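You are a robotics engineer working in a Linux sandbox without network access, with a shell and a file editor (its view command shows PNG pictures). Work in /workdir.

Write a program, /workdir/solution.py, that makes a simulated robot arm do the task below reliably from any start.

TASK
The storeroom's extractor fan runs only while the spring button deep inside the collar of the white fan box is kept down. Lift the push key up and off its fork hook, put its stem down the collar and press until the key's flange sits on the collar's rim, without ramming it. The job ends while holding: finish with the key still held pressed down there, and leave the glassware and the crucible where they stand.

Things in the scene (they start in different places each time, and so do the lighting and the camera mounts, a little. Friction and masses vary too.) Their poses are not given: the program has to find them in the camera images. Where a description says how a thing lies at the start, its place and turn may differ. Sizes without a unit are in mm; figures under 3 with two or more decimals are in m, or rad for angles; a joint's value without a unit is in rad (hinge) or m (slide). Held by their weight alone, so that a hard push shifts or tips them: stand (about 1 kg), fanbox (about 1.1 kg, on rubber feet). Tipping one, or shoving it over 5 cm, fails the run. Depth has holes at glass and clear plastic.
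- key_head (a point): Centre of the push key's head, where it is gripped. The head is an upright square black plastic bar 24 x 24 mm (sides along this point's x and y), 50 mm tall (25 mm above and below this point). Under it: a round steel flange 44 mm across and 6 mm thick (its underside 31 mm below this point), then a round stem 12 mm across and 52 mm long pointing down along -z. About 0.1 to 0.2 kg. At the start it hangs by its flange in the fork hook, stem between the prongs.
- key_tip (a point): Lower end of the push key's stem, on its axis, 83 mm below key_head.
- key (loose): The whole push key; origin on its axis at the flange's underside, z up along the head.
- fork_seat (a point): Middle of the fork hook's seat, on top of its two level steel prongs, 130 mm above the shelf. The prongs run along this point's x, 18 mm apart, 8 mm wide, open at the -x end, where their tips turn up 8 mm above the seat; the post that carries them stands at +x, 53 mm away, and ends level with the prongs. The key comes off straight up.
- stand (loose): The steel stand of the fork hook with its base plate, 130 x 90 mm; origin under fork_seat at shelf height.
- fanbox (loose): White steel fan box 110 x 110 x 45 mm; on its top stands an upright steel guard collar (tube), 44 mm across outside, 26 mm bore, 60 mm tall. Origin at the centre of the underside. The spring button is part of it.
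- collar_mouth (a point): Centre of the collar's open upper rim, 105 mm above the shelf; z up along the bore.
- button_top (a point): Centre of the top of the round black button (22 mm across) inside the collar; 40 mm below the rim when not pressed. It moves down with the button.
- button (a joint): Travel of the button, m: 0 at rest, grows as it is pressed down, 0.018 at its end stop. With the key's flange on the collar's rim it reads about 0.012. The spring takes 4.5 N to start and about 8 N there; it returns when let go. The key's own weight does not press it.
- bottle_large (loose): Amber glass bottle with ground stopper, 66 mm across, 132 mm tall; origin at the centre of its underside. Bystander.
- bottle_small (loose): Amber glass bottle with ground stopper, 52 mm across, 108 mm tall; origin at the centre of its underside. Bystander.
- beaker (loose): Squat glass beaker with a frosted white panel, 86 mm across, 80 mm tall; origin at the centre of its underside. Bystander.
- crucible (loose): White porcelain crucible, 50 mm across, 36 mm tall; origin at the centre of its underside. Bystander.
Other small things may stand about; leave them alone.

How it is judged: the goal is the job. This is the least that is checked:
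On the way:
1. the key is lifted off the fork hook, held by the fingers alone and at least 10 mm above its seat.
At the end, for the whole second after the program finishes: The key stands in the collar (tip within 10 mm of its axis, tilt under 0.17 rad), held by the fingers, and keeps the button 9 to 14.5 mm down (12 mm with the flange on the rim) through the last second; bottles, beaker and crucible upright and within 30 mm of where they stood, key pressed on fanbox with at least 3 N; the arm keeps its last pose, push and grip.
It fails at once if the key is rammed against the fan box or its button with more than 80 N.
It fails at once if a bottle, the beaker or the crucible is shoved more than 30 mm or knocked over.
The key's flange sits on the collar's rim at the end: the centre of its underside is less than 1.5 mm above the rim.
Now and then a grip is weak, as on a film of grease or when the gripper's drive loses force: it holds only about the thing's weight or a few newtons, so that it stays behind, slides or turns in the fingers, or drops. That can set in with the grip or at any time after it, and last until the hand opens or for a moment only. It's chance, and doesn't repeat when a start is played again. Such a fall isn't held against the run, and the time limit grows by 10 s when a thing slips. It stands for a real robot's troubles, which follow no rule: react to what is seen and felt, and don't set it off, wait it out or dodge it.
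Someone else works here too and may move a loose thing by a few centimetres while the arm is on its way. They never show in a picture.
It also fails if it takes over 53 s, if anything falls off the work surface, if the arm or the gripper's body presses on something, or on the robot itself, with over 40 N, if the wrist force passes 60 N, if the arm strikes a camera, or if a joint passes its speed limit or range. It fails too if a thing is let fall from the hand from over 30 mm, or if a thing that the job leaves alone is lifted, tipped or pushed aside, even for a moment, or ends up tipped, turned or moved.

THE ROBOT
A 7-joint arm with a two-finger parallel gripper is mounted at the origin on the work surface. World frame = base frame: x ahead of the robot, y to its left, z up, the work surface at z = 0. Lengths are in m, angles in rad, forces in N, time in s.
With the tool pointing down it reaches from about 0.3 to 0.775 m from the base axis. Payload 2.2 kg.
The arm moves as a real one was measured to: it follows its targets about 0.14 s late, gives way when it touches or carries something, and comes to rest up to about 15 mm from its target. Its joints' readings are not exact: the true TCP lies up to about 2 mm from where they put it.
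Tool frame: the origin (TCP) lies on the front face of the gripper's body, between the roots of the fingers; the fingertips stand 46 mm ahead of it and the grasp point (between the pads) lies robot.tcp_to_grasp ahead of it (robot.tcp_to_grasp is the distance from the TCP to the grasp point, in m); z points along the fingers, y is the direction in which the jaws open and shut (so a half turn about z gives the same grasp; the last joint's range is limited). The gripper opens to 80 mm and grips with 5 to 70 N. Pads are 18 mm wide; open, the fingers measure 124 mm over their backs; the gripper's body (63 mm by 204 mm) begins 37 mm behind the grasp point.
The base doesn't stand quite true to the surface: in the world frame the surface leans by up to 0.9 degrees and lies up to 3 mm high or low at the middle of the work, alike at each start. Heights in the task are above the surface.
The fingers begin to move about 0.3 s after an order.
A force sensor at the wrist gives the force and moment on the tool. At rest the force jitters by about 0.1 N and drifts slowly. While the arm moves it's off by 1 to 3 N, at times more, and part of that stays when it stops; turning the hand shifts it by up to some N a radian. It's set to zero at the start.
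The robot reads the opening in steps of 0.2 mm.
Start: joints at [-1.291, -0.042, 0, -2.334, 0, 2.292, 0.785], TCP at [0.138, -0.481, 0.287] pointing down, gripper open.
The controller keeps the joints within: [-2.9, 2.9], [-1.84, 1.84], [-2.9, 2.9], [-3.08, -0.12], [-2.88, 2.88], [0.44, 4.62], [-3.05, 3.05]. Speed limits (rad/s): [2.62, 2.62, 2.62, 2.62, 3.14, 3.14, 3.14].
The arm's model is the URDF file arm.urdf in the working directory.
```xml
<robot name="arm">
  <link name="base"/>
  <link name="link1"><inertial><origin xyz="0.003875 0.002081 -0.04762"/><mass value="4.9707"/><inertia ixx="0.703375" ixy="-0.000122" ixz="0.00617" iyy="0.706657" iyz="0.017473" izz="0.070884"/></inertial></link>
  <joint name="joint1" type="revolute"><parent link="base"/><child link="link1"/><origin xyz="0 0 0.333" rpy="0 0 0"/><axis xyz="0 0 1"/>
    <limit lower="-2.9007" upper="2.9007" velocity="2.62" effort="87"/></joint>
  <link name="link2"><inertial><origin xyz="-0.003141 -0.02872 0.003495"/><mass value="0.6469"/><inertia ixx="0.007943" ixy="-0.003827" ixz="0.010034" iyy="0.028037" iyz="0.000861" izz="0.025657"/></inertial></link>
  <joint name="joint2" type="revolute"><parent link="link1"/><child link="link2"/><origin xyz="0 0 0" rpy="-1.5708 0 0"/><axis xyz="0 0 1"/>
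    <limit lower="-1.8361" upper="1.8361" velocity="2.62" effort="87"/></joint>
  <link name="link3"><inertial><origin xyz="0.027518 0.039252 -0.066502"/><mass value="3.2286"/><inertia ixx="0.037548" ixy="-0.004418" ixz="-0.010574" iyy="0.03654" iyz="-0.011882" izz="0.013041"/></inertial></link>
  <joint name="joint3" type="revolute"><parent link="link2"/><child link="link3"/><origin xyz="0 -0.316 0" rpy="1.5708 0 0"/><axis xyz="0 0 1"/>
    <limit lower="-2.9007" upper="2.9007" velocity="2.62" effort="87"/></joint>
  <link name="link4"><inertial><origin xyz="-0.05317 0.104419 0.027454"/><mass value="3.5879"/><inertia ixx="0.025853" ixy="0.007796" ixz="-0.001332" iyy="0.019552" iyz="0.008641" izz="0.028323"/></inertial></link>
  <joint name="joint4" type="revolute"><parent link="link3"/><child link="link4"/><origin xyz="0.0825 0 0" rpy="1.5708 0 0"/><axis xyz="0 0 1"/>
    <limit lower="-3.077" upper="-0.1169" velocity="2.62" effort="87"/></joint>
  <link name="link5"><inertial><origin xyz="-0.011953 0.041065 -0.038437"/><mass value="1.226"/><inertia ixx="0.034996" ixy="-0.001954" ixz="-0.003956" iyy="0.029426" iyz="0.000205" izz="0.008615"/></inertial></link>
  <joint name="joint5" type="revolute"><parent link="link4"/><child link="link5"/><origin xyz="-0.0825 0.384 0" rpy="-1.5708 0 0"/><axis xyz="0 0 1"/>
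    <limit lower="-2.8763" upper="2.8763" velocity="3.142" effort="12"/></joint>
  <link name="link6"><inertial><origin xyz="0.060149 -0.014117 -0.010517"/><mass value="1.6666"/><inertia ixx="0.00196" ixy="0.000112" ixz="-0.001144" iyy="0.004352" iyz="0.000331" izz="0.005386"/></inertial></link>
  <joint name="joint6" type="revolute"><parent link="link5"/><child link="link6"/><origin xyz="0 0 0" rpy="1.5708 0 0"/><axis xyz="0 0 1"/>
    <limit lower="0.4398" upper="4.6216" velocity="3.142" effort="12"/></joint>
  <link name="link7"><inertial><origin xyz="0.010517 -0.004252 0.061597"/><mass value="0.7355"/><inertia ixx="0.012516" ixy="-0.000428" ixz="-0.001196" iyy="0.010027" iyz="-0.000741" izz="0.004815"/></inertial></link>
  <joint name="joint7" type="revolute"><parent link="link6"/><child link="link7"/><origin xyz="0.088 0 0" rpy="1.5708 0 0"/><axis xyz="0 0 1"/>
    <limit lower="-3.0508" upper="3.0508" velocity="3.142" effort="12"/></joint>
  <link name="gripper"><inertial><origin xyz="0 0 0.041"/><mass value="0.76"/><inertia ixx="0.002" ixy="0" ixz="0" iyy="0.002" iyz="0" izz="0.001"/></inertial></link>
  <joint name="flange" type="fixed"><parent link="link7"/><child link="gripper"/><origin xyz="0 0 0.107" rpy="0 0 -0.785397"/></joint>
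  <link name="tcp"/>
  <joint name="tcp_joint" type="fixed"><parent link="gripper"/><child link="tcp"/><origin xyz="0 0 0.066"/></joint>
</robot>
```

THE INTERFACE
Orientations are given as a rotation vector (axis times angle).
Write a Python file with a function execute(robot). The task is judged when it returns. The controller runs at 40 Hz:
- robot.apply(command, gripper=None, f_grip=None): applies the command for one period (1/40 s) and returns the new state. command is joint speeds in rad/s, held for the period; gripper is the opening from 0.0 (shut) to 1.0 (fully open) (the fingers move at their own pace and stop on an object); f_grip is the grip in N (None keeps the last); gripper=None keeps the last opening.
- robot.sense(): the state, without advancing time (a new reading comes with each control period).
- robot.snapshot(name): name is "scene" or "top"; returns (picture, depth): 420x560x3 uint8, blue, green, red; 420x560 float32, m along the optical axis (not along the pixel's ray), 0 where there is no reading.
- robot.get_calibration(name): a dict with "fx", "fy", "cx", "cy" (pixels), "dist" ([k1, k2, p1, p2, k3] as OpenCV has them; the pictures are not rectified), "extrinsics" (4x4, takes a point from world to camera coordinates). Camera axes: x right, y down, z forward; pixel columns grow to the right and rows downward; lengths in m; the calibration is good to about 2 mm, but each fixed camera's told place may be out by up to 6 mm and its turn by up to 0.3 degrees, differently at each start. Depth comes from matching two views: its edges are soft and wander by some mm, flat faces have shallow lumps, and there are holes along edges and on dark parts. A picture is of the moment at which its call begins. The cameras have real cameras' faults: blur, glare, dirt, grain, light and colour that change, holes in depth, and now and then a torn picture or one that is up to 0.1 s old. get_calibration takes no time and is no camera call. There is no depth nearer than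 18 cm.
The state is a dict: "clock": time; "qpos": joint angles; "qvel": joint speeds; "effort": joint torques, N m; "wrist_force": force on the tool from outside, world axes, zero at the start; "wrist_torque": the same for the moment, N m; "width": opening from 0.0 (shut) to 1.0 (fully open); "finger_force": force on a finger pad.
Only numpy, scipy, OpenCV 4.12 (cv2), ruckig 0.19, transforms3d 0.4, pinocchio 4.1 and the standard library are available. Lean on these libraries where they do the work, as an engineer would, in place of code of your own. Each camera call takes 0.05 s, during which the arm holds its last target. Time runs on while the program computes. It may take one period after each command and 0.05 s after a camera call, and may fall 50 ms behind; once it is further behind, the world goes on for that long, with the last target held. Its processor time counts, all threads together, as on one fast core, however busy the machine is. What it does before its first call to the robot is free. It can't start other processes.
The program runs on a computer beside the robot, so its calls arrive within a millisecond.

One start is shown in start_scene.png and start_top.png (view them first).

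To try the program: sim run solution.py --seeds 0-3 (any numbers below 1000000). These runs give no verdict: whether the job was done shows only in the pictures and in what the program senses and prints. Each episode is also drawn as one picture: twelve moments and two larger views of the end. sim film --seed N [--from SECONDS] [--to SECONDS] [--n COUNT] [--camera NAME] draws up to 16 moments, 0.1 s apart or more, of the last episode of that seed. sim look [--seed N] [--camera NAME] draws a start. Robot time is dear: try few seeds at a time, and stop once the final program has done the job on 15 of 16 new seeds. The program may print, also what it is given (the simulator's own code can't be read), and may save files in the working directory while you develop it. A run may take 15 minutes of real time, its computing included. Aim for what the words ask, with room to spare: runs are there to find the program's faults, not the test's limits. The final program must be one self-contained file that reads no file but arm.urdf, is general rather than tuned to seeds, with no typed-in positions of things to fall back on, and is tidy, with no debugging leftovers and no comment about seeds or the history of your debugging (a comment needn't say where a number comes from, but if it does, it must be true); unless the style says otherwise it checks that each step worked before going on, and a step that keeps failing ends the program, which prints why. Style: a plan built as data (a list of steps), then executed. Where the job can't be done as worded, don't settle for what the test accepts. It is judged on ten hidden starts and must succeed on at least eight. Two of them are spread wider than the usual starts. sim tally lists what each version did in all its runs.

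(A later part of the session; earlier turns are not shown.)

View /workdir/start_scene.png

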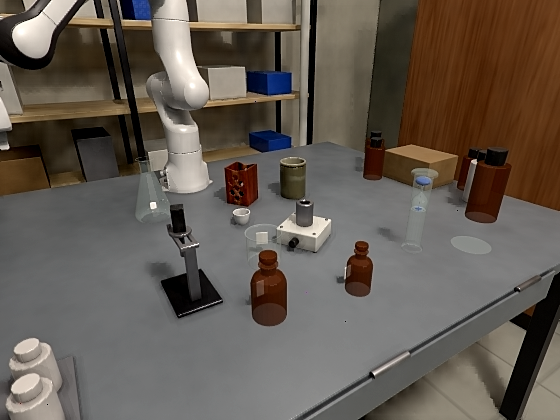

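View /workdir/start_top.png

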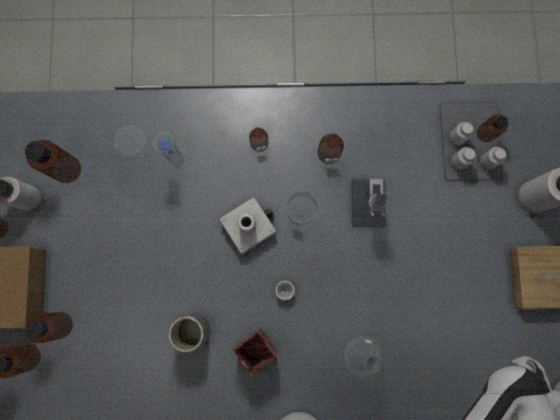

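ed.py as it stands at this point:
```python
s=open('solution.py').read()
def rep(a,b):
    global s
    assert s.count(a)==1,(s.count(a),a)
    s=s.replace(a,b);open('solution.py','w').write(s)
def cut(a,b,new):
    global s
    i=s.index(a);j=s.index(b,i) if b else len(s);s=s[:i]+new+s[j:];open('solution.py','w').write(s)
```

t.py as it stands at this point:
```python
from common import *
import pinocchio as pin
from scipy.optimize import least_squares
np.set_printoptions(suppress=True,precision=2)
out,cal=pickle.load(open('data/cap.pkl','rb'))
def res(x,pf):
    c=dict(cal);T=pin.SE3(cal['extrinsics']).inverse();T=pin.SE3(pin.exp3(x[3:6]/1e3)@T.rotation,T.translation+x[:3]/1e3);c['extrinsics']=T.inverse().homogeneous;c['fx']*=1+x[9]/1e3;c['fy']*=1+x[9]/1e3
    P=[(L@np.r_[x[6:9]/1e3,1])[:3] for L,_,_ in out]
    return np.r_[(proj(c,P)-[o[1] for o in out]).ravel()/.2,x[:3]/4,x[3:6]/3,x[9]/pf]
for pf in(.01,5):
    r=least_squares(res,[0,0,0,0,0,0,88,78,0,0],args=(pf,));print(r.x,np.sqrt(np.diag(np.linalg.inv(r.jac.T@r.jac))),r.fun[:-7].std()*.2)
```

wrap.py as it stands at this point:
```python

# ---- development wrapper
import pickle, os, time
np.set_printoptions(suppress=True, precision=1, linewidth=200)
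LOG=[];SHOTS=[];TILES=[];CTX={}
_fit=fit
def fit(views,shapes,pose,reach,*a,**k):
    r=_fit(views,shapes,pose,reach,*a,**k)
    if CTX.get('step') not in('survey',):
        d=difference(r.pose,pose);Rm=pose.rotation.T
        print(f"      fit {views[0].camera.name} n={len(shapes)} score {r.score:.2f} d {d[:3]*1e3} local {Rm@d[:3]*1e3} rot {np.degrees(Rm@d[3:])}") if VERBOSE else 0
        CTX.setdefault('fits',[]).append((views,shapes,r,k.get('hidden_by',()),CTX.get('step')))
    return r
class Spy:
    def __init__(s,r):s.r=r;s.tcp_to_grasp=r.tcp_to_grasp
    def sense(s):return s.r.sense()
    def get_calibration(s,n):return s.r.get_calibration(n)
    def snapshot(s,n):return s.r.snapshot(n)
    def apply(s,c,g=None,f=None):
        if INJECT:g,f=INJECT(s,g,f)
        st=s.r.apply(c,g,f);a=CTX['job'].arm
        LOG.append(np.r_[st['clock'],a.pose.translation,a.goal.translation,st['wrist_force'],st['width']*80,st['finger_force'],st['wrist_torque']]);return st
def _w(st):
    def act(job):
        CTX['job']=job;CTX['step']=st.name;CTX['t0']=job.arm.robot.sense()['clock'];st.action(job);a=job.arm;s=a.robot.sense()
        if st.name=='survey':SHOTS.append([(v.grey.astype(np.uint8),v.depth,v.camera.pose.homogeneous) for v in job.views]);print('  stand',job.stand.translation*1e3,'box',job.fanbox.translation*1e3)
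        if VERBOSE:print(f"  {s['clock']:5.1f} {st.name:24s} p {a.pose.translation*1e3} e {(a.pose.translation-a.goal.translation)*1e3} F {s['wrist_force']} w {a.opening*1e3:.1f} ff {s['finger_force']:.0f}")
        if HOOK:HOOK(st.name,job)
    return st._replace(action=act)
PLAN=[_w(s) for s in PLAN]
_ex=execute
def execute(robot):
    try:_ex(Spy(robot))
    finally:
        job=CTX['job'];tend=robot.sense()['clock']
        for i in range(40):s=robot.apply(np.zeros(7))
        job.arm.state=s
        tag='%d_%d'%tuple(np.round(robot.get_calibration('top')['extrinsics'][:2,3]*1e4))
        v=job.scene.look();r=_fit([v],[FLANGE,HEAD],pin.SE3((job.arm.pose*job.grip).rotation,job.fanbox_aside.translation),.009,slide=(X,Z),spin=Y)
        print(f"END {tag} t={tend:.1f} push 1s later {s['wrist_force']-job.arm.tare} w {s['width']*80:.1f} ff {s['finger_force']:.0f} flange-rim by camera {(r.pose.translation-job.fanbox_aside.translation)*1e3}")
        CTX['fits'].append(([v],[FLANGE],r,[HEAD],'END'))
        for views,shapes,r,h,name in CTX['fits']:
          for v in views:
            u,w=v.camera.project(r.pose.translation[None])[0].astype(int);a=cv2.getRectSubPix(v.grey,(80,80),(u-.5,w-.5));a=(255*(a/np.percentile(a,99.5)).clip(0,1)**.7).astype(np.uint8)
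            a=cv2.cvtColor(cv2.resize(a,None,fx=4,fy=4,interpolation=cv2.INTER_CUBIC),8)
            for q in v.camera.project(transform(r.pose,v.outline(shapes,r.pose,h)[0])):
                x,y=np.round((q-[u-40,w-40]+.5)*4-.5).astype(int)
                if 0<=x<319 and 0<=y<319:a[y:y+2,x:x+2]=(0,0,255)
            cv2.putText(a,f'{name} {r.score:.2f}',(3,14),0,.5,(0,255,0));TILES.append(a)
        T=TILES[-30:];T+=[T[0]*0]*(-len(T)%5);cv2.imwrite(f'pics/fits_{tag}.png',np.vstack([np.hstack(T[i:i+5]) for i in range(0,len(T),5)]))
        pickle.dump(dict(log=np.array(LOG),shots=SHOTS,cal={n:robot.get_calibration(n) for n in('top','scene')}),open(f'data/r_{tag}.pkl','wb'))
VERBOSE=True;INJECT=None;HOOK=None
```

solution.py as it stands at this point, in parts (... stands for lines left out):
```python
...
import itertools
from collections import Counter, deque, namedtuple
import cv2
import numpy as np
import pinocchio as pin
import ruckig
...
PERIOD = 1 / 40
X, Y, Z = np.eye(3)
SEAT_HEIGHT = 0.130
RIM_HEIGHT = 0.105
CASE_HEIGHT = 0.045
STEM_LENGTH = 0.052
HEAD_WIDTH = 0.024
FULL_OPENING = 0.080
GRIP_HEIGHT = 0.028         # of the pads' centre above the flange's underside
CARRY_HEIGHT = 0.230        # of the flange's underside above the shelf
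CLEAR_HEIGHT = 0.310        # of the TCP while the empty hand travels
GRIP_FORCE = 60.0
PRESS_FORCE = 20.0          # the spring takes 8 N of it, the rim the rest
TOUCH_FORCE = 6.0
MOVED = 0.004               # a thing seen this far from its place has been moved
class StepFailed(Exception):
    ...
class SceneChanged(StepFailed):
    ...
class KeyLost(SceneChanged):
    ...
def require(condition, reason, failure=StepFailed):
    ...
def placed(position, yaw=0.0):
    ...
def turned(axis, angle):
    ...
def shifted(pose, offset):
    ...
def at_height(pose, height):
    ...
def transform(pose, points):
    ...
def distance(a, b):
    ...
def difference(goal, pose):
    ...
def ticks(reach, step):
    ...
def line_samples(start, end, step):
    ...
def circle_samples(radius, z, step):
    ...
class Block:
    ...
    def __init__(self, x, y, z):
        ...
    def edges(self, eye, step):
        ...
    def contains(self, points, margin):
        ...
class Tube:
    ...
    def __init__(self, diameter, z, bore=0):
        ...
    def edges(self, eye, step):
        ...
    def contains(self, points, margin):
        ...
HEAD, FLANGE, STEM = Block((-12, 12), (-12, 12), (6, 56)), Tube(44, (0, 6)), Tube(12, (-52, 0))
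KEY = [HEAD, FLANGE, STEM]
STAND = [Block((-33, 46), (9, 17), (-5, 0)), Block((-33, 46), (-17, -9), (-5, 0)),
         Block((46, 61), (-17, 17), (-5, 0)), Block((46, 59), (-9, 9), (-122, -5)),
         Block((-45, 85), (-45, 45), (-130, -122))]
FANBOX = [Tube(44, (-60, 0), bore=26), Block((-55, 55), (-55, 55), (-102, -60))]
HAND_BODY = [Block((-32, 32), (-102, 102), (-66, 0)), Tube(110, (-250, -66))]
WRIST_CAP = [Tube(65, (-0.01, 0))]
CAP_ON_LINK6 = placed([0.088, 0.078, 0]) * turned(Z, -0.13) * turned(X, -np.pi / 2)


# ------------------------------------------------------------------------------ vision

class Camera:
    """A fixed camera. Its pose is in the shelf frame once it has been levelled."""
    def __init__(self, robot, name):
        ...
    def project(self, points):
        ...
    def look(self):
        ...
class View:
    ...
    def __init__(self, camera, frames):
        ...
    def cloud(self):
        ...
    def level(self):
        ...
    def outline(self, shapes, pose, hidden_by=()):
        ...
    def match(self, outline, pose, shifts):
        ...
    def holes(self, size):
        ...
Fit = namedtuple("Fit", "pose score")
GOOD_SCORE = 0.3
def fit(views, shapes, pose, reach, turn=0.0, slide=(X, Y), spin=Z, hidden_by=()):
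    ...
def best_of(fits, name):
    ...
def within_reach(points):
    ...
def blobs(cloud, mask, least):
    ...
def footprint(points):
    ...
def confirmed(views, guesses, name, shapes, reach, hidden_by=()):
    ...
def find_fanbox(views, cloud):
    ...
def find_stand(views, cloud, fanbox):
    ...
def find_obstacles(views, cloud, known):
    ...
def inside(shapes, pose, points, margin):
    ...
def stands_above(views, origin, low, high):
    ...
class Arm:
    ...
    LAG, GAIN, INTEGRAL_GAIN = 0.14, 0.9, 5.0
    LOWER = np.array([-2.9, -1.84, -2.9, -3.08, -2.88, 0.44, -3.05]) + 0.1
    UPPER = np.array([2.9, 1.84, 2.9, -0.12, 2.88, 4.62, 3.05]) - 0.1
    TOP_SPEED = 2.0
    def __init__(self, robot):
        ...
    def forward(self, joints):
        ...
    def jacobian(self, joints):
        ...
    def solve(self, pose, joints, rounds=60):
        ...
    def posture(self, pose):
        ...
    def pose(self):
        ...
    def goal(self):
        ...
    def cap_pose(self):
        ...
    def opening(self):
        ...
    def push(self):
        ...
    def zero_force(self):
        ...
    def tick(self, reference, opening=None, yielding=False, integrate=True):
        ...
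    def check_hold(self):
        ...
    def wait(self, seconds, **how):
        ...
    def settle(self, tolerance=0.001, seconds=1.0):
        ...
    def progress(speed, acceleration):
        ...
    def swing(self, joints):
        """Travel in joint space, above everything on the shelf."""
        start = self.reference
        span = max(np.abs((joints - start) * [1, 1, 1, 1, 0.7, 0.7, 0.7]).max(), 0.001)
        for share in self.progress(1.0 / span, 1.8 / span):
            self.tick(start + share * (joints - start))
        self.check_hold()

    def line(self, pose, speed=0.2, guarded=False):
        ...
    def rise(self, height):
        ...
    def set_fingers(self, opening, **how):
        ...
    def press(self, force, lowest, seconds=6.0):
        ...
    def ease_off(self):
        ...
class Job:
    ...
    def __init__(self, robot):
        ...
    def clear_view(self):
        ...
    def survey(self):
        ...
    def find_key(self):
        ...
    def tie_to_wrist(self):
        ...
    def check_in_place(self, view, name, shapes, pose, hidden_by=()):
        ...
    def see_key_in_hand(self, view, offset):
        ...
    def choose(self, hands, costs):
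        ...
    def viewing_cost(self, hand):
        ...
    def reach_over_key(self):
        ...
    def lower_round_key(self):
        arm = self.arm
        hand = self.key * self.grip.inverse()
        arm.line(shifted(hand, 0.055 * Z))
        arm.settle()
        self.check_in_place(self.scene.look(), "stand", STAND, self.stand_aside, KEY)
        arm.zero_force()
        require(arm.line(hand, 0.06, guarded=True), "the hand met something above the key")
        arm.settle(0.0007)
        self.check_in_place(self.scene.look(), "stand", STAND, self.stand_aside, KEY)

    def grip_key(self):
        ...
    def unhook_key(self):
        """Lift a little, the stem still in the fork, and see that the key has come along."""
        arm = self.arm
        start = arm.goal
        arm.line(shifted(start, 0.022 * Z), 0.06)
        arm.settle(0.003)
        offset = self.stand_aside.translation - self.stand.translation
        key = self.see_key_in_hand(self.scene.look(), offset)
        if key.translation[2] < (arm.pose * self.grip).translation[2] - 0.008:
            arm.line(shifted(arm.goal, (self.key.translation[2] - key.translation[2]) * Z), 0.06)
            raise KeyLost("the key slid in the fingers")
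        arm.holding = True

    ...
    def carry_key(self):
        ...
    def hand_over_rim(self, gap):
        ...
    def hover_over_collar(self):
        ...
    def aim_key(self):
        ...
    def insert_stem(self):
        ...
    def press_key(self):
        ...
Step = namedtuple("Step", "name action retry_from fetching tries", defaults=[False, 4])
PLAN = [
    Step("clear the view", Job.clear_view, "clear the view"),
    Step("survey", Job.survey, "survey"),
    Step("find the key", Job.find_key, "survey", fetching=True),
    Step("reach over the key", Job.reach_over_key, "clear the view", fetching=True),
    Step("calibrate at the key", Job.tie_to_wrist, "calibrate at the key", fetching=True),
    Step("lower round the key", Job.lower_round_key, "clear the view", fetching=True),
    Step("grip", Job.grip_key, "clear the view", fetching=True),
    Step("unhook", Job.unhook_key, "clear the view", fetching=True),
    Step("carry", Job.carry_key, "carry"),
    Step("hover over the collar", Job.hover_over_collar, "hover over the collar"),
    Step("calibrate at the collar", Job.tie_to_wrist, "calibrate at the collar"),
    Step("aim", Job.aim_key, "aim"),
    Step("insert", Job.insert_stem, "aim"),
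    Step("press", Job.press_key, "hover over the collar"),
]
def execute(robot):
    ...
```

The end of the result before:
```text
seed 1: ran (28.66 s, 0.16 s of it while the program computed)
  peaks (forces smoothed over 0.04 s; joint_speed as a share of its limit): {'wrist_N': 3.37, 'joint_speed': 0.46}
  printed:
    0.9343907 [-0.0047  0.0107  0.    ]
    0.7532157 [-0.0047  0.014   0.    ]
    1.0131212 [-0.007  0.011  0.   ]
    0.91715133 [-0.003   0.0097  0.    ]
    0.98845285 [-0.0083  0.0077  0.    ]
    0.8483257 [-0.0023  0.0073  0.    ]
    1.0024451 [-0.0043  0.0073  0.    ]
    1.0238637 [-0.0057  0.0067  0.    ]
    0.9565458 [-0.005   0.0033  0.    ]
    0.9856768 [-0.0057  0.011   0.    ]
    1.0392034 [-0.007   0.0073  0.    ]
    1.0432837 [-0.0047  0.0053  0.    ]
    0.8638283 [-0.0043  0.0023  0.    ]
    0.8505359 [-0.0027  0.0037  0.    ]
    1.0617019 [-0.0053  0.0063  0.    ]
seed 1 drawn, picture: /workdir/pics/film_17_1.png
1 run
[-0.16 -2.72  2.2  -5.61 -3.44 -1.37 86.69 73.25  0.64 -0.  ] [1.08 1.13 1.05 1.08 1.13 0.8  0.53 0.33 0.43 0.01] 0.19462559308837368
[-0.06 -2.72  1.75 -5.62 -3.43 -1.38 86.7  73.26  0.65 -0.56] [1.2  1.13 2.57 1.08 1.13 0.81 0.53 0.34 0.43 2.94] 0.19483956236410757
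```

```bash
cd /workdir; python3 - <<'E'
from ed import *
rep("[0.088, 0.078, 0]","[0.087, 0.0733, 0.0005]")
cut("        start = arm.goal\n        arm.line(shifted(start, 0.022","        arm.holding = True",'''        self.grip = arm.pose.inverse() * at_height(arm.pose * self.grip, self.key.translation[2])
        arm.line(shifted(arm.goal, 0.025 * Z), 0.06)
        arm.settle(0.003)
        expected = shifted(arm.pose * self.grip, self.stand_aside.translation - self.stand.translation)
        seen = fit([self.scene.look()], [FLANGE], shifted(expected, -0.01 * Z), 0.018, slide=(Z,),
                   hidden_by=[HEAD])
        slid = expected.translation[2] - seen.pose.translation[2]
        if slid > 0.008:
            arm.line(shifted(arm.goal, -max(0, 0.023 - slid) * Z), 0.06)
            raise KeyLost("the key slid in the fingers")
''')
rep('''0.055 * Z))
        arm.settle()''','''0.055 * Z))
        arm.settle(0.002)''')
rep("arm.settle(0.0007)","arm.settle(0.001, 0.5)")
rep('''        start = self.reference
        span''','''        require(joints is not None, "the pose is out of the arm's reach")
        start = self.reference
        span''')
E
sed -i 's/r=_fit(\[v\],\[FLANGE,HEAD\].*$/r=Fit(shifted(job.arm.pose*job.grip,job.fanbox_aside.translation-job.fanbox.translation),0)/; s/flange-rim by camera/flange-rim by kinematics/' wrap.py
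cat solution.py wrap.py > dev.py; sim run dev.py --seeds 2-9 > o.txt; grep -v -E "clear the view  |survey  |find the key  |reach over|calibrate at|hover over|fit top n=3| carry " o.txt | cut -c1-170
```

```text
seed 2: ran (36.56 s, 3.38 s of it while the program computed)
  peaks (forces smoothed over 0.04 s; joint_speed as a share of its limit): {'wrist_N': 17.31, 'joint_speed': 0.39}; upsets: ['fanbox was moved 19 mm at 14.2 s']
  printed:
      stand [542.4 158.4 130. ] box [571.2 -88.3 105. ]
          fit top n=1 score 0.97 d [7.3 0.3 0. ] local [ 7.1 -1.6  0.9] rot [-0.  0.  0.]
          fit scene n=5 score 0.85 d [-0.6  0.3  0. ] local [-0.7 -0.   0. ] rot [0. 0. 0.]
          fit scene n=5 score 0.86 d [-1.   0.9  0. ] local [-1.3  0.3  0. ] rot [0. 0. 0.]
        7.7 lower round the key      p [544.1 158.7 194.8] e [ 1.2  0.2 -0.6] F [-1.6  2.3 -0.1] w 60.0 ff 0
        8.5 grip                     p [543.5 158.7 195.4] e [0.6 0.2 0. ] F [-1.1  2.  -0.3] w 23.9 ff 58
          fit scene n=1 score 0.33 d [ 0.  0. 13.] local [-0.  0. 13.] rot [0. 0. 0.]
        9.9 unhook                   p [541.4 158.5 221.9] e [-1.6  0.   1.5] F [-1.8  1.7 -1.2] w 23.8 ff 19
          fit top n=1 score 1.03 d [ 0. -1.  0.] local [ 0.2 -1.   0. ] rot [-0.  0. -0.]
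          fit scene n=2 score 0.74 d [0. 0. 0.] local [0. 0. 0.] rot [0. 0. 0.]
          fit scene n=2 score 0.73 d [ 0.2  0.3 -0.7] local [ 0.3  0.  -0.7] rot [ 0.  -0.8  0. ]
       15.3 aim                      p [572.4 -88.  242.5] e [ 0.9 -0.2 -0.5] F [-2.   2.2 -1.2] w 23.8 ff 19
    17.1 s, insert: the stem met the rim
          fit scene n=2 score 0.73 d [16.5 -8.8  0. ] local [-18.7   1.3   0. ] rot [0. 0. 0.]
    17.3 s, aim: the fan box has been moved
    21.2 s, survey: the stand is not to be seen
    22.2 s, survey: the stand is not to be seen
      stand [542.6 158.1 130. ] box [588.  -97.3 105. ]
          fit top n=1 score 1.05 d [0.  0.3 0. ] local [-0.1  0.3 -0. ] rot [-0.  0.  0.]
          fit scene n=2 score 0.73 d [ 0.2 -0.4  0. ] local [-0.3 -0.3  0. ] rot [ 0.  0. -0.]
          fit scene n=2 score 0.76 d [-0.4 -0.6  3.3] local [-0.7 -0.   3.3] rot [0. 0. 0.]
       28.3 aim                      p [589.7 -96.4 240. ] e [ 1.1 -0.2  0.3] F [-1.8  1.9 -1. ] w 23.4 ff 60
       31.5 insert                   p [583.8 -93.7 194.2] e [ 0.4 -0.4 -1.5] F [-0.   1.  -1.2] w 23.4 ff 60
    Holding the key down with 18 N, +0.6 mm from the height at which the cameras put the rim.
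       34.1 press                    p [583.7 -93.8 168.3] e [ 0.4 -0.6 30.1] F [-4.6  1.4 17.1] w 23.4 ff 60
    END 181_6196 t=34.1 push 1s later [-2.8 -0.4 18.2] w 23.4 ff 60 flange-rim by kinematics [-4.6  2.3  0.5]
seed 3: ran (30.32 s, 1.97 s of it while the program computed)
  peaks (forces smoothed over 0.04 s; joint_speed as a share of its limit): {'wrist_N': 17.22, 'joint_speed': 0.47}; upsets: ['fanbox was moved 25 mm at 11.6 s']
  printed:
      stand [ 512.2 -259.4  130. ] box [534.5 101.9 105. ]
          fit top n=1 score 1.02 d [ 1.3 -2.3  0. ] local [ 2.2 -1.5  0.3] rot [ 0.  0. -0.]
          fit scene n=5 score 0.79 d [0. 0. 0.] local [0. 0. 0.] rot [0. 0. 0.]
          fit scene n=5 score 0.79 d [0. 0. 0.] local [0. 0. 0.] rot [0. 0. 0.]
        7.3 lower round the key      p [ 513.5 -259.3  194.8] e [ 1.  -0.5 -0.6] F [-0.  -0.3 -0.3] w 60.0 ff 0
        8.1 grip                     p [ 513.2 -259.   195.4] e [ 0.6 -0.3 -0. ] F [ 0.3 -0.4 -0.4] w 23.4 ff 60
          fit scene n=1 score 0.71 d [ 0.  -0.  12.7] local [ 0.   0.  12.7] rot [-0.  0. -0.]
        9.5 unhook                   p [ 511.4 -258.   221.8] e [-1.2  0.8  1.4] F [-0.  -0.4 -2. ] w 23.4 ff 60
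          fit top n=1 score 0.97 d [-0.3 -0.7  0. ] local [-0.4 -0.6 -0.1] rot [-0.  0.  0.]
          fit scene n=2 score 0.69 d [-12.6  21.6   0. ] local [17.  18.3  0. ] rot [0. 0. 0.]
    14.0 s, aim: the fan box has been moved
      stand [ 556.  -295.2  130. ] box [521.7 123.3 105. ]
          fit top n=1 score 0.98 d [-0.3  0.   0. ] local [-0.3  0.1 -0. ] rot [0. 0. 0.]
          fit scene n=2 score 0.70 d [ 0.2 -0.4  0. ] local [-0.3 -0.3  0. ] rot [0. 0. 0.]
          fit scene n=2 score 0.61 d [-2.6 -2.6  1. ] local [-3.7  0.   1. ] rot [-0.   0.8  0. ]
       23.7 aim                      p [524.8 125.7 241.4] e [1.  0.5 0. ] F [-1.8 -0.7 -2. ] w 23.4 ff 60
       25.4 insert                   p [524.2 125.2 195.8] e [ 0.5 -0.  -1.6] F [-1.6 -0.5 -1.4] w 23.4 ff 60
    Holding the key down with 18 N, +1.9 mm from the height at which the cameras put the rim.
       27.8 press                    p [524.5 125.6 171.3] e [ 0.9  0.3 30.4] F [-5.7 -1.7 16.4] w 23.4 ff 60
    END 398_5965 t=27.8 push 1s later [-4.1 -1.2 18.4] w 23.4 ff 60 flange-rim by kinematics [1.2 0.4 1.9]
seed 4: ran (23.38 s, 1.21 s of it while the program computed)
  peaks (forces smoothed over 0.04 s; joint_speed as a share of its limit): {'wrist_N': 17.24, 'joint_speed': 0.46}
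  printed:
      stand [681.8 197.8 130. ] box [ 530.5 -279.9  105. ]
          fit top n=1 score 0.96 d [-3.  -0.7  0. ] local [-3.   0.2 -0.4] rot [0. 0. 0.]
          fit scene n=5 score 0.62 d [ 0.7 -0.8  0. ] local [ 1.  -0.3  0. ] rot [ 0.  0. -0.]
          fit scene n=5 score 0.61 d [ 0.7 -0.8  0. ] local [ 1.  -0.3  0. ] rot [ 0.  0. -0.]
        7.7 lower round the key      p [682.6 198.  194.5] e [ 0.8  0.2 -0.9] F [ 1.9 -1.  -0.1] w 60.0 ff 0
        8.5 grip                     p [682.1 197.9 195.4] e [ 0.3  0.1 -0. ] F [ 2.  -0.8 -0.3] w 23.4 ff 60
          fit scene n=1 score 0.71 d [ 0.1  0.  11.3] local [-0.  -0.  11.3] rot [ 0. -0.  0.]
        9.6 unhook                   p [679.4 198.1 220.5] e [-2.4  0.3  0.1] F [ 2.3 -0.1 -0.8] w 23.4 ff 60
          fit top n=1 score 1.00 d [-1.3  1.   0. ] local [-1.6  0.3 -0.2] rot [ 0.  0. -0.]
          fit scene n=2 score 0.66 d [0. 0. 0.] local [0. 0. 0.] rot [ 0.  0. -0.]
          fit scene n=2 score 0.89 d [-0.4 -1.6  1.7] local [-1.7 -0.   1.7] rot [ 0.  -0.8 -0. ]
       16.6 aim                      p [ 532.2 -278.   240.4] e [ 1.  -0.6 -0.3] F [ 5.4  1.4 -1.4] w 23.4 ff 60
       18.3 insert                   p [ 532.  -277.8  195. ] e [ 0.8 -0.4 -1.6] F [ 5.1  1.3 -1.4] w 23.4 ff 60
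    Holding the key down with 18 N, +1.3 mm from the height at which the cameras put the rim.
       20.9 press                    p [ 532.  -277.7  170. ] e [ 0.9 -0.3 33.2] F [ 2.   3.  16.8] w 23.4 ff 60
    END 405_6153 t=20.9 push 1s later [-3.4  1.4 18.2] w 23.4 ff 60 flange-rim by kinematics [ 1.3 -0.5  1.3]
seed 5: ran (21.19 s, 1.19 s of it while the program computed)
  peaks (forces smoothed over 0.04 s; joint_speed as a share of its limit): {'wrist_N': 18.24, 'joint_speed': 0.47}
  printed:
      stand [ 402.5 -250.8  130. ] box [521.1 146.9 105. ]
          fit top n=1 score 1.04 d [-1.  3.  0.] local [-2.4  2.  -0.3] rot [ 0.  0. -0.]
          fit scene n=5 score 0.83 d [-0.4 -0.2  0. ] local [-0.3 -0.3  0. ] rot [ 0.  0. -0.]
          fit scene n=5 score 0.84 d [-0.4 -0.2  0. ] local [-0.3 -0.3  0. ] rot [ 0.  0. -0.]
        7.3 lower round the key      p [ 404.2 -252.5  194.6] e [ 1.2 -0.8 -0.8] F [ 0.5 -4.9  0. ] w 60.0 ff 0
        8.1 grip                     p [ 403.5 -251.9  194.8] e [ 0.5 -0.3 -0.6] F [ 0.6 -4.7 -0.5] w 23.6 ff 60
          fit scene n=1 score 0.49 d [ 0.  -0.  13.3] local [ 0.   0.  13.3] rot [ 0. -0. -0.]
        9.5 unhook                   p [ 402.2 -251.   221.8] e [-0.7  0.6  1.4] F [ 0.2 -4.7 -1. ] w 23.6 ff 60
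          fit top n=1 score 1.04 d [ 1.  -2.3  0. ] local [ 0.4 -2.5  0. ] rot [0. 0. 0.]
          fit scene n=2 score 0.84 d [0. 0. 0.] local [0. 0. 0.] rot [0. 0. 0.]
          fit scene n=2 score 0.75 d [0.7 0.7 0.7] local [1.  0.  0.7] rot [ 0.   1.5 -0. ]
       14.6 aim                      p [519.5 145.7 241.6] e [0.3 0.7 0.5] F [-0.6 -3.9 -0.9] w 23.6 ff 60
       16.3 insert                   p [519.1 144.8 195.4] e [-0.2 -0.2 -1.7] F [-0.8 -4.3 -1.6] w 23.6 ff 60
    Holding the key down with 18 N, +1.5 mm from the height at which the cameras put the rim.
       18.7 press                    p [519.9 145.1 170.6] e [ 0.8  0.1 30.4] F [-4.8 -5.2 17.4] w 23.6 ff 60
    END 391_6046 t=18.7 push 1s later [-4.2 -1.5 18.4] w 23.6 ff 60 flange-rim by kinematics [1.1 0.2 1.6]
seed 6: ran (22.33 s, 0.96 s of it while the program computed)
  peaks (forces smoothed over 0.04 s; joint_speed as a share of its limit): {'wrist_N': 17.22, 'joint_speed': 0.4}
  printed:
      stand [540.4 293.3 130. ] box [ 680.1 -221.9  105. ]
          fit top n=1 score 1.10 d [-3.  -2.3  0. ] local [-3.7 -0.7 -0.5] rot [-0.  0.  0.]
          fit scene n=5 score 0.66 d [0. 0. 0.] local [0. 0. 0.] rot [ 0.  0. -0.]
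          fit scene n=5 score 0.66 d [0. 0. 0.] local [0. 0. 0.] rot [ 0.  0. -0.]
        7.8 lower round the key      p [541.7 293.3 195. ] e [ 1.   0.6 -0.4] F [-4.5 -4.2  0.3] w 60.0 ff 0
        8.6 grip                     p [541.5 293.3 195.1] e [ 0.9  0.6 -0.3] F [-4.6 -3.8 -0.1] w 23.4 ff 60
          fit scene n=1 score 0.41 d [ 0.   0.  11.7] local [ 0.  -0.  11.7] rot [-0. -0.  0.]
       10.0 unhook                   p [538.4 292.1 221.2] e [-2.3 -0.5  0.8] F [-4.6 -3.9 -1.4] w 23.4 ff 60
          fit top n=1 score 1.04 d [1.3 1.7 0. ] local [0.7 2.  0.1] rot [ 0. -0.  0.]
          fit scene n=2 score 0.65 d [ 0.6 -0.2  0. ] local [-0.7  0.   0. ] rot [0. 0. 0.]
          fit scene n=2 score 0.76 d [-0.3 -0.6  1. ] local [-0.7  0.   1. ] rot [-0.   0.8  0. ]
       15.3 aim                      p [ 680.9 -222.4  240.9] e [ 0.9 -0.3 -0.2] F [-4.7 -4.6 -1.3] w 23.4 ff 60
       17.1 insert                   p [ 679.9 -222.1  195.6] e [-0.1 -0.  -1.5] F [-4.6 -4.3 -1.8] w 23.4 ff 60
    Holding the key down with 18 N, +0.0 mm from the height at which the cameras put the rim.
       19.9 press                    p [ 680.5 -222.1  169.1] e [ 0.6 -0.1 35.7] F [-8.2 -3.  17. ] w 23.4 ff 60
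    END 169_6188 t=19.9 push 1s later [-3.5  1.4 18.4] w 23.4 ff 60 flange-rim by kinematics [ 0.8 -0.1  0. ]
seed 7: ran (21.85 s, 0.9 s of it while the program computed)
  peaks (forces smoothed over 0.04 s; joint_speed as a share of its limit): {'wrist_N': 17.04, 'joint_speed': 0.46}
  printed:
      stand [ 433.7 -195.1  130. ] box [623.  155.2 105. ]
          fit top n=1 score 1.00 d [ 0.7 -1.7  0. ] local [ 1.3 -1.2  0.2] rot [ 0.  0. -0.]
          fit scene n=5 score 0.82 d [ 0.3 -0.1  0. ] local [ 0.3 -0.   0. ] rot [ 0.  0. -0.]
          fit scene n=5 score 0.81 d [-0.1 -0.3  0. ] local [-0.  -0.3  0. ] rot [ 0.  0. -0.]
        7.0 lower round the key      p [ 436.2 -195.6  194.6] e [ 1.3 -0.6 -0.8] F [-3.9 -0.3  0.1] w 60.0 ff 0
        7.9 grip                     p [ 435.4 -195.3  194.8] e [ 0.5 -0.2 -0.6] F [-3.4 -0.2 -0.4] w 23.4 ff 60
          fit scene n=1 score 0.64 d [ 0.  -0.  11.7] local [-0.   0.  11.7] rot [ 0. -0. -0.]
        9.3 unhook                   p [ 434.  -194.4  221.8] e [-0.9  0.7  1.4] F [-3.8 -0.3 -2.1] w 23.4 ff 60
          fit top n=1 score 0.97 d [-1.7  0.   0. ] local [-1.6  0.4 -0.2] rot [0. 0. 0.]
          fit scene n=2 score 0.65 d [-0.   0.3  0. ] local [-0.   0.3  0. ] rot [0. 0. 0.]
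          fit scene n=2 score 0.64 d [-0.2 -0.2 -0.3] local [-0.3  0.  -0.3] rot [ 0. -0. -0.]
       14.9 aim                      p [624.3 155.6 241.6] e [ 1.1  0.2 -0.4] F [-3.7  0.1 -1.5] w 23.4 ff 60
       16.6 insert                   p [623.6 155.5 196.4] e [ 0.4  0.1 -1.7] F [-3.5  0.4 -1. ] w 23.4 ff 60
    Holding the key down with 18 N, +0.3 mm from the height at which the cameras put the rim.
       19.3 press                    p [623.9 155.7 170.4] e [ 0.7  0.3 34.2] F [-7.1 -1.1 16.6] w 23.4 ff 60
    END 349_6123 t=19.3 push 1s later [-3.5 -1.3 18.1] w 23.4 ff 60 flange-rim by kinematics [1.1 0.4 0.3]
seed 8: ran (33.76 s, 1.36 s of it while the program computed)
  peaks (forces smoothed over 0.04 s; joint_speed as a share of its limit): {'wrist_N': 17.71, 'joint_speed': 0.46}; upsets: ['fanbox was moved 16 mm at 14.9 s']
  printed:
      stand [499.9 297.4 130. ] box [ 466.5 -103.5  105. ]
          fit top n=1 score 0.97 d [ 0.3 -3.   0. ] local [-1.2 -2.8 -0.2] rot [0. 0. 0.]
          fit scene n=5 score 0.69 d [-4.4  4.4  0. ] local [-2.7  5.7  0. ] rot [0. 0. 0.]
          fit scene n=5 score 0.64 d [-0.3 -0.1  0. ] local [-0.3 -0.   0. ] rot [0. 0. 0.]
        7.6 lower round the key      p [501.9 297.9 194.6] e [ 1.4  0.5 -0.8] F [5.4 0.2 0.3] w 60.0 ff 0
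        8.4 grip                     p [501.5 298.  195.1] e [ 1.   0.6 -0.3] F [ 5.6  0.4 -0.3] w 23.6 ff 59
          fit scene n=1 score 0.63 d [ 0.1  0.  13.3] local [-0.   0.  13.3] rot [-0.  0.  0.]
        9.7 unhook                   p [498.  296.1 220.6] e [-2.6 -1.2  0.2] F [ 5.2  0.7 -1.2] w 23.6 ff 59
          fit top n=1 score 0.93 d [-0.3  2.   0. ] local [-0.8  1.9 -0.1] rot [ 0.  0. -0.]
          fit scene n=2 score 0.63 d [-0.4  0.3  0. ] local [-0.3  0.3  0. ] rot [0. 0. 0.]
          fit scene n=2 score 0.57 d [-1.3 -2.3  3.3] local [-2.7  0.   3.3] rot [-0.   0.8 -0. ]
       16.1 aim                      p [ 468.6 -102.3  238.9] e [ 1.2 -0.5  0.1] F [ 6.8  4.6 -1.7] w 23.6 ff 59
    17.6 s, insert: the stem met the rim
          fit scene n=2 score 0.63 d [ 8.4 12.5  0. ] local [10.3 11.   0. ] rot [0. 0. 0.]
    17.7 s, aim: the fan box has been moved
      stand [499.6 297.3 130. ] box [475.1 -90.4 105. ]
          fit top n=1 score 0.95 d [0. 0. 0.] local [0. 0. 0.] rot [ 0.  0. -0.]
          fit scene n=2 score 0.62 d [-0.4  0.6  0. ] local [0.7 0.3 0. ] rot [ 0.  0. -0.]
          fit scene n=2 score 0.59 d [ 0.2  0.3 -0.6] local [ 0.3  0.  -0.6] rot [ 0.   1.5 -0. ]
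       26.3 aim                      p [475.4 -90.3 239.8] e [0.4 0.2 0.3] F [ 6.6  4.3 -1.7] w 23.6 ff 59
       28.9 insert                   p [470.4 -87.6 193. ] e [ 0.6 -0.1 -2.5] F [ 7.3  4.5 -1.9] w 23.6 ff 59
    Holding the key down with 18 N, +2.1 mm from the height at which the cameras put the rim.
       31.2 press                    p [471.2 -87.4 169.6] e [ 1.5  0.1 27.9] F [ 3.1  5.4 17.2] w 23.6 ff 59
    END 43_6136 t=31.2 push 1s later [-3.9  0.9 18.5] w 23.6 ff 59 flange-rim by kinematics [-3.1  3.   2.1]
seed 9: ran (38.62 s, 4.87 s of it while the program computed)
  peaks (forces smoothed over 0.04 s; joint_speed as a share of its limit): {'wrist_N': 17.62, 'joint_speed': 0.46}; upsets: ['fanbox was moved 22 mm at 13.2 s']
  printed:
      stand [ 487.9 -259.8  130. ] box [691.7  92.9 105. ]
          fit top n=1 score 1.09 d [6.  1.7 0. ] local [4.4 4.4 0.6] rot [ 0.  0. -0.]
          fit scene n=5 score 0.70 d [0. 0. 0.] local [0. 0. 0.] rot [0. 0. 0.]
          fit scene n=5 score 0.70 d [0. 0. 0.] local [0. 0. 0.] rot [0. 0. 0.]
        6.5 lower round the key      p [ 489.9 -259.9  195. ] e [ 1.  -0.6 -0.4] F [-4.1  1.9 -0.2] w 60.0 ff 0
        7.4 grip                     p [ 489.5 -259.6  195. ] e [ 0.6 -0.3 -0.4] F [-3.8  1.8 -0.7] w 23.4 ff 60
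          fit scene n=1 score 0.53 d [ 0.1 -0.  14. ] local [ 0. -0. 14.] rot [ 0. -0. -0.]
        8.6 unhook                   p [ 486.7 -257.8  221. ] e [-2.2  1.5  0.6] F [-4.4  2.1 -1.3] w 23.4 ff 60
          fit top n=1 score 1.12 d [0.7 0.  0. ] local [ 0.7 -0.1  0.1] rot [0. 0. 0.]
          fit scene n=2 score 0.83 d [0. 0. 0.] local [0. 0. 0.] rot [ 0.  0. -0.]
          fit scene n=2 score 1.00 d [-1.4 -1.4  0.3] local [-2.  -0.   0.3] rot [ 0. -0. -0.]
       14.0 aim                      p [694.   94.6 241.7] e [ 0.9  0.3 -0. ] F [-3.1  2.7 -1.2] w 23.4 ff 60
    15.7 s, insert: the stem met the rim
          fit scene n=2 score 0.86 d [-19.  -10.2   0. ] local [-20.  -8.   0.] rot [ 0.  0. -0.]
    15.9 s, aim: the fan box has been moved
    20.6 s, survey: the two cameras disagree
    21.8 s, survey: the two cameras disagree
    23.2 s, survey: the two cameras disagree
      stand [ 487.8 -259.5  130. ] box [672.7  81.8 105. ]
          fit top n=1 score 1.13 d [ 0.  -0.3  0. ] local [-0.  -0.3 -0. ] rot [ 0.  0. -0.]
          fit scene n=2 score 0.87 d [0. 0. 0.] local [0. 0. 0.] rot [0. 0. 0.]
          fit scene n=2 score 0.93 d [-0.5 -0.5 -0.3] local [-0.7 -0.  -0.3] rot [ 0.  -0.8 -0. ]
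       30.2 aim                      p [676.2  84.7 241.6] e [ 1.   0.3 -0.4] F [-2.8  2.7 -1.1] w 23.4 ff 60
       33.4 insert                   p [670.7  88.6 195.7] e [-0.3  0.1 -2.3] F [-3.3  2.8 -2. ] w 23.4 ff 60
    Holding the key down with 18 N, -0.5 mm from the height at which the cameras put the rim.
       36.2 press                    p [672.   88.7 169.5] e [ 1.1  0.1 35.7] F [-5.7  1.9 17. ] w 23.4 ff 60
    END 512_6221 t=36.2 push 1s later [-3.  -1.3 18.1] w 23.4 ff 60 flange-rim by kinematics [-2.8  4.4 -0.5]
seed 2 drawn, picture: /workdir/pics/film_25_2.png
seed 3 drawn, picture: /workdir/pics/film_25_3.png
seed 4 drawn, picture: /workdir/pics/film_25_4.png
seed 5 drawn, picture: /workdir/pics/film_25_5.png
seed 6 drawn, picture: /workdir/pics/film_25_6.png
seed 7 drawn, picture: /workdir/pics/film_25_7.png
seed 8 drawn, picture: /workdir/pics/film_25_8.png
seed 9 drawn, picture: /workdir/pics/film_25_9.png
8 run
```

```bash
cd /workdir; cat > t.py <<'E'
import pickle,numpy as np,glob
np.set_printoptions(suppress=True,precision=1,linewidth=200)
L=pickle.load(open('data/r_181_6196.pkl','rb'))['log']
ch=np.flatnonzero(abs(np.diff(L[:,11]))>2)
for i in ch:print(L[i+1,0].round(2),L[i+1,1:4]*1e3,L[i+1,7:12])
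print()
for r in L[(L[:,0]>15.9)&(L[:,0]<16.8)]:print(r[0].round(2),r[1:4]*1e3,r[7:12])
print()
for r in L[(L[:,0]>31.4)][::3]:print(r[0].round(2),r[1:4]*1e3,r[7:12])
for f in glob.glob('data/r_*'):
    L=pickle.load(open(f,'rb'))['log'];k=L[:,10]<25;print(f,np.percentile(L[k,11][15:],[0,5,50,100]),L[k,10][15:].min(),L[k,10][15:].max())
E
python3 t.py
```

View /workdir/pics/fits_181_6196.png

```text
8.4 [543.6 158.7 195.4] [-1.3  2.4 -0.6 24.6  8.8]
8.43 [543.6 158.7 195.4] [-1.3  1.8 -0.  23.9 58.2]
8.6 [543.5 158.7 195.4] [-1.2  1.9 -0.2 23.6 34.9]
8.62 [543.5 158.7 195.4] [-1.2  1.8 -0.4 23.8 23.8]
8.65 [543.5 158.7 195.4] [-1.2  1.9 -0.7 23.8 20.8]
16.4 [571.4 -87.7 220.4] [-2.8  2.2 10.9 23.4 60. ]

15.92 [568.6 -87.3 233.5] [-1.   2.8 -0.1 23.8 19.4]
15.95 [568.8 -87.3 232.5] [-0.3  1.7 -0.5 23.8 19.4]
15.98 [569.  -87.4 231.3] [-0.9  1.6 -1.  23.8 19.4]
16.0 [569.2 -87.4 230.2] [-1.9  1.2 -1.1 23.8 19.4]
16.02 [569.4 -87.4 229. ] [-1.1  1.6 -0.7 23.8 19.4]
16.05 [569.6 -87.5 227.8] [-1.7  1.9 -0.9 23.8 19.4]
16.08 [569.7 -87.5 226.5] [-1.8  2.2 -1.3 23.8 19.4]
16.1 [569.9 -87.5 225.4] [-2.2  2.6 -1.1 23.8 19.4]
16.12 [570.  -87.6 224.3] [-2.3  2.   0.8 23.8 19.4]
16.15 [570.2 -87.6 223.2] [-2.6  1.7  0.7 23.8 19.4]
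16.18 [570.4 -87.7 222.5] [-2.4  1.9  1.  23.8 19.4]
16.2 [570.5 -87.7 221.9] [-1.9  1.8  1.3 23.8 19.4]
16.23 [570.7 -87.7 221.6] [-1.9  1.8  1.7 23.8 19.4]
16.25 [570.9 -87.7 221.4] [-1.9  1.9  1.7 23.8 19.4]
16.27 [571.  -87.7 221.3] [-2.   1.6  1.7 23.8 19.4]
16.3 [571.1 -87.7 221.3] [-1.7  2.1  2.1 23.8 19.4]
16.32 [571.2 -87.7 221.2] [-1.6  2.1  2.3 23.8 19.4]
16.35 [571.2 -87.7 221.1] [-1.5  2.   2.5 23.8 19.4]
16.38 [571.3 -87.7 220.8] [-1.8  1.8  2.1 23.8 19.4]
16.4 [571.4 -87.7 220.4] [-2.8  2.2 10.9 23.4 60. ]
16.42 [571.6 -87.7 220.1] [-2.   2.   5.6 23.4 60. ]
16.45 [571.8 -87.8 220.3] [-2.9  2.   7.2 23.4 60. ]
16.48 [572.  -87.8 220.2] [-2.7  1.8  5.  23.4 60. ]
16.5 [572.2 -87.8 220.3] [-1.8  1.7  3.7 23.4 60. ]
16.52 [572.3 -87.8 220.4] [-2.2  1.7  3.5 23.4 60. ]
16.55 [572.3 -87.8 220.4] [-2.1  1.7  3.6 23.4 60. ]
16.58 [572.3 -87.8 220.4] [-2.2  1.8  3.5 23.4 60. ]
16.6 [572.3 -87.8 220.4] [-2.1  1.7  2.8 23.4 60. ]
16.62 [572.3 -87.8 220.4] [-2.   2.   1.4 23.4 60. ]
16.65 [572.3 -87.8 220.5] [-1.8  1.8  0.3 23.4 60. ]
16.68 [572.4 -87.8 220.5] [-2.   1.8 -0.9 23.4 60. ]
16.7 [572.5 -87.8 220.6] [-1.9  2.  -1.3 23.4 60. ]
16.73 [572.6 -87.8 220.7] [-2.1  1.5 -2.  23.4 60. ]
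16.75 [572.7 -87.8 221. ] [-2.3  1.6 -1.6 23.4 60. ]
16.77 [572.7 -87.8 221.5] [-2.6  1.5 -2.4 23.4 60. ]

31.41 [583.8 -93.6 197.1] [-0.6  0.8 -0.4 23.4 60. ]
31.48 [583.8 -93.6 195.1] [-0.1  1.3 -1.6 23.4 60. ]
31.56 [583.8 -93.7 194.2] [-0.2  1.2 -1.6 23.4 60. ]
31.63 [583.8 -93.7 194.1] [-0.2  1.2 -0.7 23.4 60. ]
31.71 [583.8 -93.6 193.3] [-0.1  1.2 -0.4 23.4 60. ]
31.78 [583.7 -93.7 191.6] [-0.   0.7 -0.3 23.4 60. ]
31.86 [583.7 -93.7 189.4] [ 0.4  1.4 -0.7 23.4 60. ]
31.93 [583.7 -93.7 186.9] [-0.   1.1 -1.  23.4 60. ]
32.01 [583.8 -93.8 184.4] [ 0.1  1.6 -0.7 23.4 60. ]
32.08 [583.8 -93.8 181.8] [ 0.2  0.7 -1.4 23.4 60. ]
32.16 [583.8 -93.8 179.7] [-1.1  1.8  3.3 23.4 60. ]
32.23 [583.8 -93.8 179.3] [-1.1  1.4  3.7 23.4 60. ]
32.31 [583.8 -93.8 179.2] [-1.   1.7  4.1 23.4 60. ]
32.38 [583.6 -93.8 178.9] [-0.9  1.8  4.3 23.4 60. ]
32.46 [583.5 -93.8 178.3] [-0.9  1.5  4.5 23.4 60. ]
32.53 [583.5 -93.8 177.3] [-0.8  1.3  4.8 23.4 60. ]
32.61 [583.5 -93.8 176. ] [-0.7  1.1  5.3 23.4 60. ]
32.68 [583.5 -93.8 174.3] [-0.8  1.1  5.5 23.4 60. ]
32.76 [583.5 -93.8 172.6] [-0.8  1.3  6.2 23.4 60. ]
32.83 [583.5 -93.8 170.9] [-1.3  1.6  6.7 23.4 60. ]
32.91 [583.5 -93.8 169.3] [-1.6  1.1  6.5 23.4 60. ]
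32.98 [583.6 -93.8 168.4] [-3.5  1.2 13.4 23.4 60. ]
33.06 [583.6 -93.8 168.4] [-3.5  1.  13.3 23.4 60. ]
33.13 [583.6 -93.8 168.4] [-3.5  1.  13.2 23.4 60. ]
33.21 [583.6 -93.8 168.4] [-3.5  1.1 13.  23.4 60. ]
33.28 [583.6 -93.8 168.4] [-3.5  1.2 13.  23.4 60. ]
33.36 [583.6 -93.8 168.4] [-3.5  1.2 13.  23.4 60. ]
33.43 [583.6 -93.8 168.4] [-3.6  1.2 13.7 23.4 60. ]
33.51 [583.6 -93.8 168.4] [-4.2  1.1 14.7 23.4 60. ]
33.58 [583.6 -93.8 168.4] [-4.3  1.3 15.  23.4 60. ]
33.66 [583.6 -93.8 168.4] [-4.5  1.1 15.8 23.4 60. ]
33.73 [583.6 -93.8 168.3] [-4.7  1.1 15.9 23.4 60. ]
33.81 [583.6 -93.8 168.3] [-4.5  1.3 16.  23.4 60. ]
33.88 [583.7 -93.8 168.3] [-4.9  1.3 16.3 23.4 60. ]
33.96 [583.7 -93.8 168.3] [-4.8  1.2 16.5 23.4 60. ]
34.03 [583.7 -93.8 168.3] [-4.7  1.5 16.8 23.4 60. ]
34.11 [583.7 -93.8 168.3] [-4.6  1.4 17.1 23.4 60. ]
data/r_391_6046.pkl [59.5 59.5 59.5 59.5] 23.61242236024845 23.61242236024845
data/r_43_6136.pkl [59.3 59.4 59.4 59.4] 23.61242236024845 23.61242236024845
data/r_405_6153.pkl [59.9 59.9 59.9 59.9] 23.448447204968943 23.448447204968943
data/r_349_6123.pkl [59.7 59.8 59.8 59.8] 23.448447204968943 23.448447204968943
data/r_398_5965.pkl [60. 60. 60. 60.] 23.448447204968943 23.448447204968943
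data/r_512_6221.pkl [59.8 59.8 59.8 59.8] 23.448447204968943 23.448447204968943
data/r_318_6151.pkl [59.2 59.2 59.3 59.3] 23.61242236024845 23.61242236024845
data/r_181_6196.pkl [19.4 19.4 60.  60. ] 23.448447204968943 23.77639751552795
data/r_557_6105.pkl [56.5 56.5 56.6 56.6] 24.43229813664596 24.43229813664596
data/r_169_6188.pkl [60. 60. 60. 60.] 23.448447204968943 23.448447204968943
```

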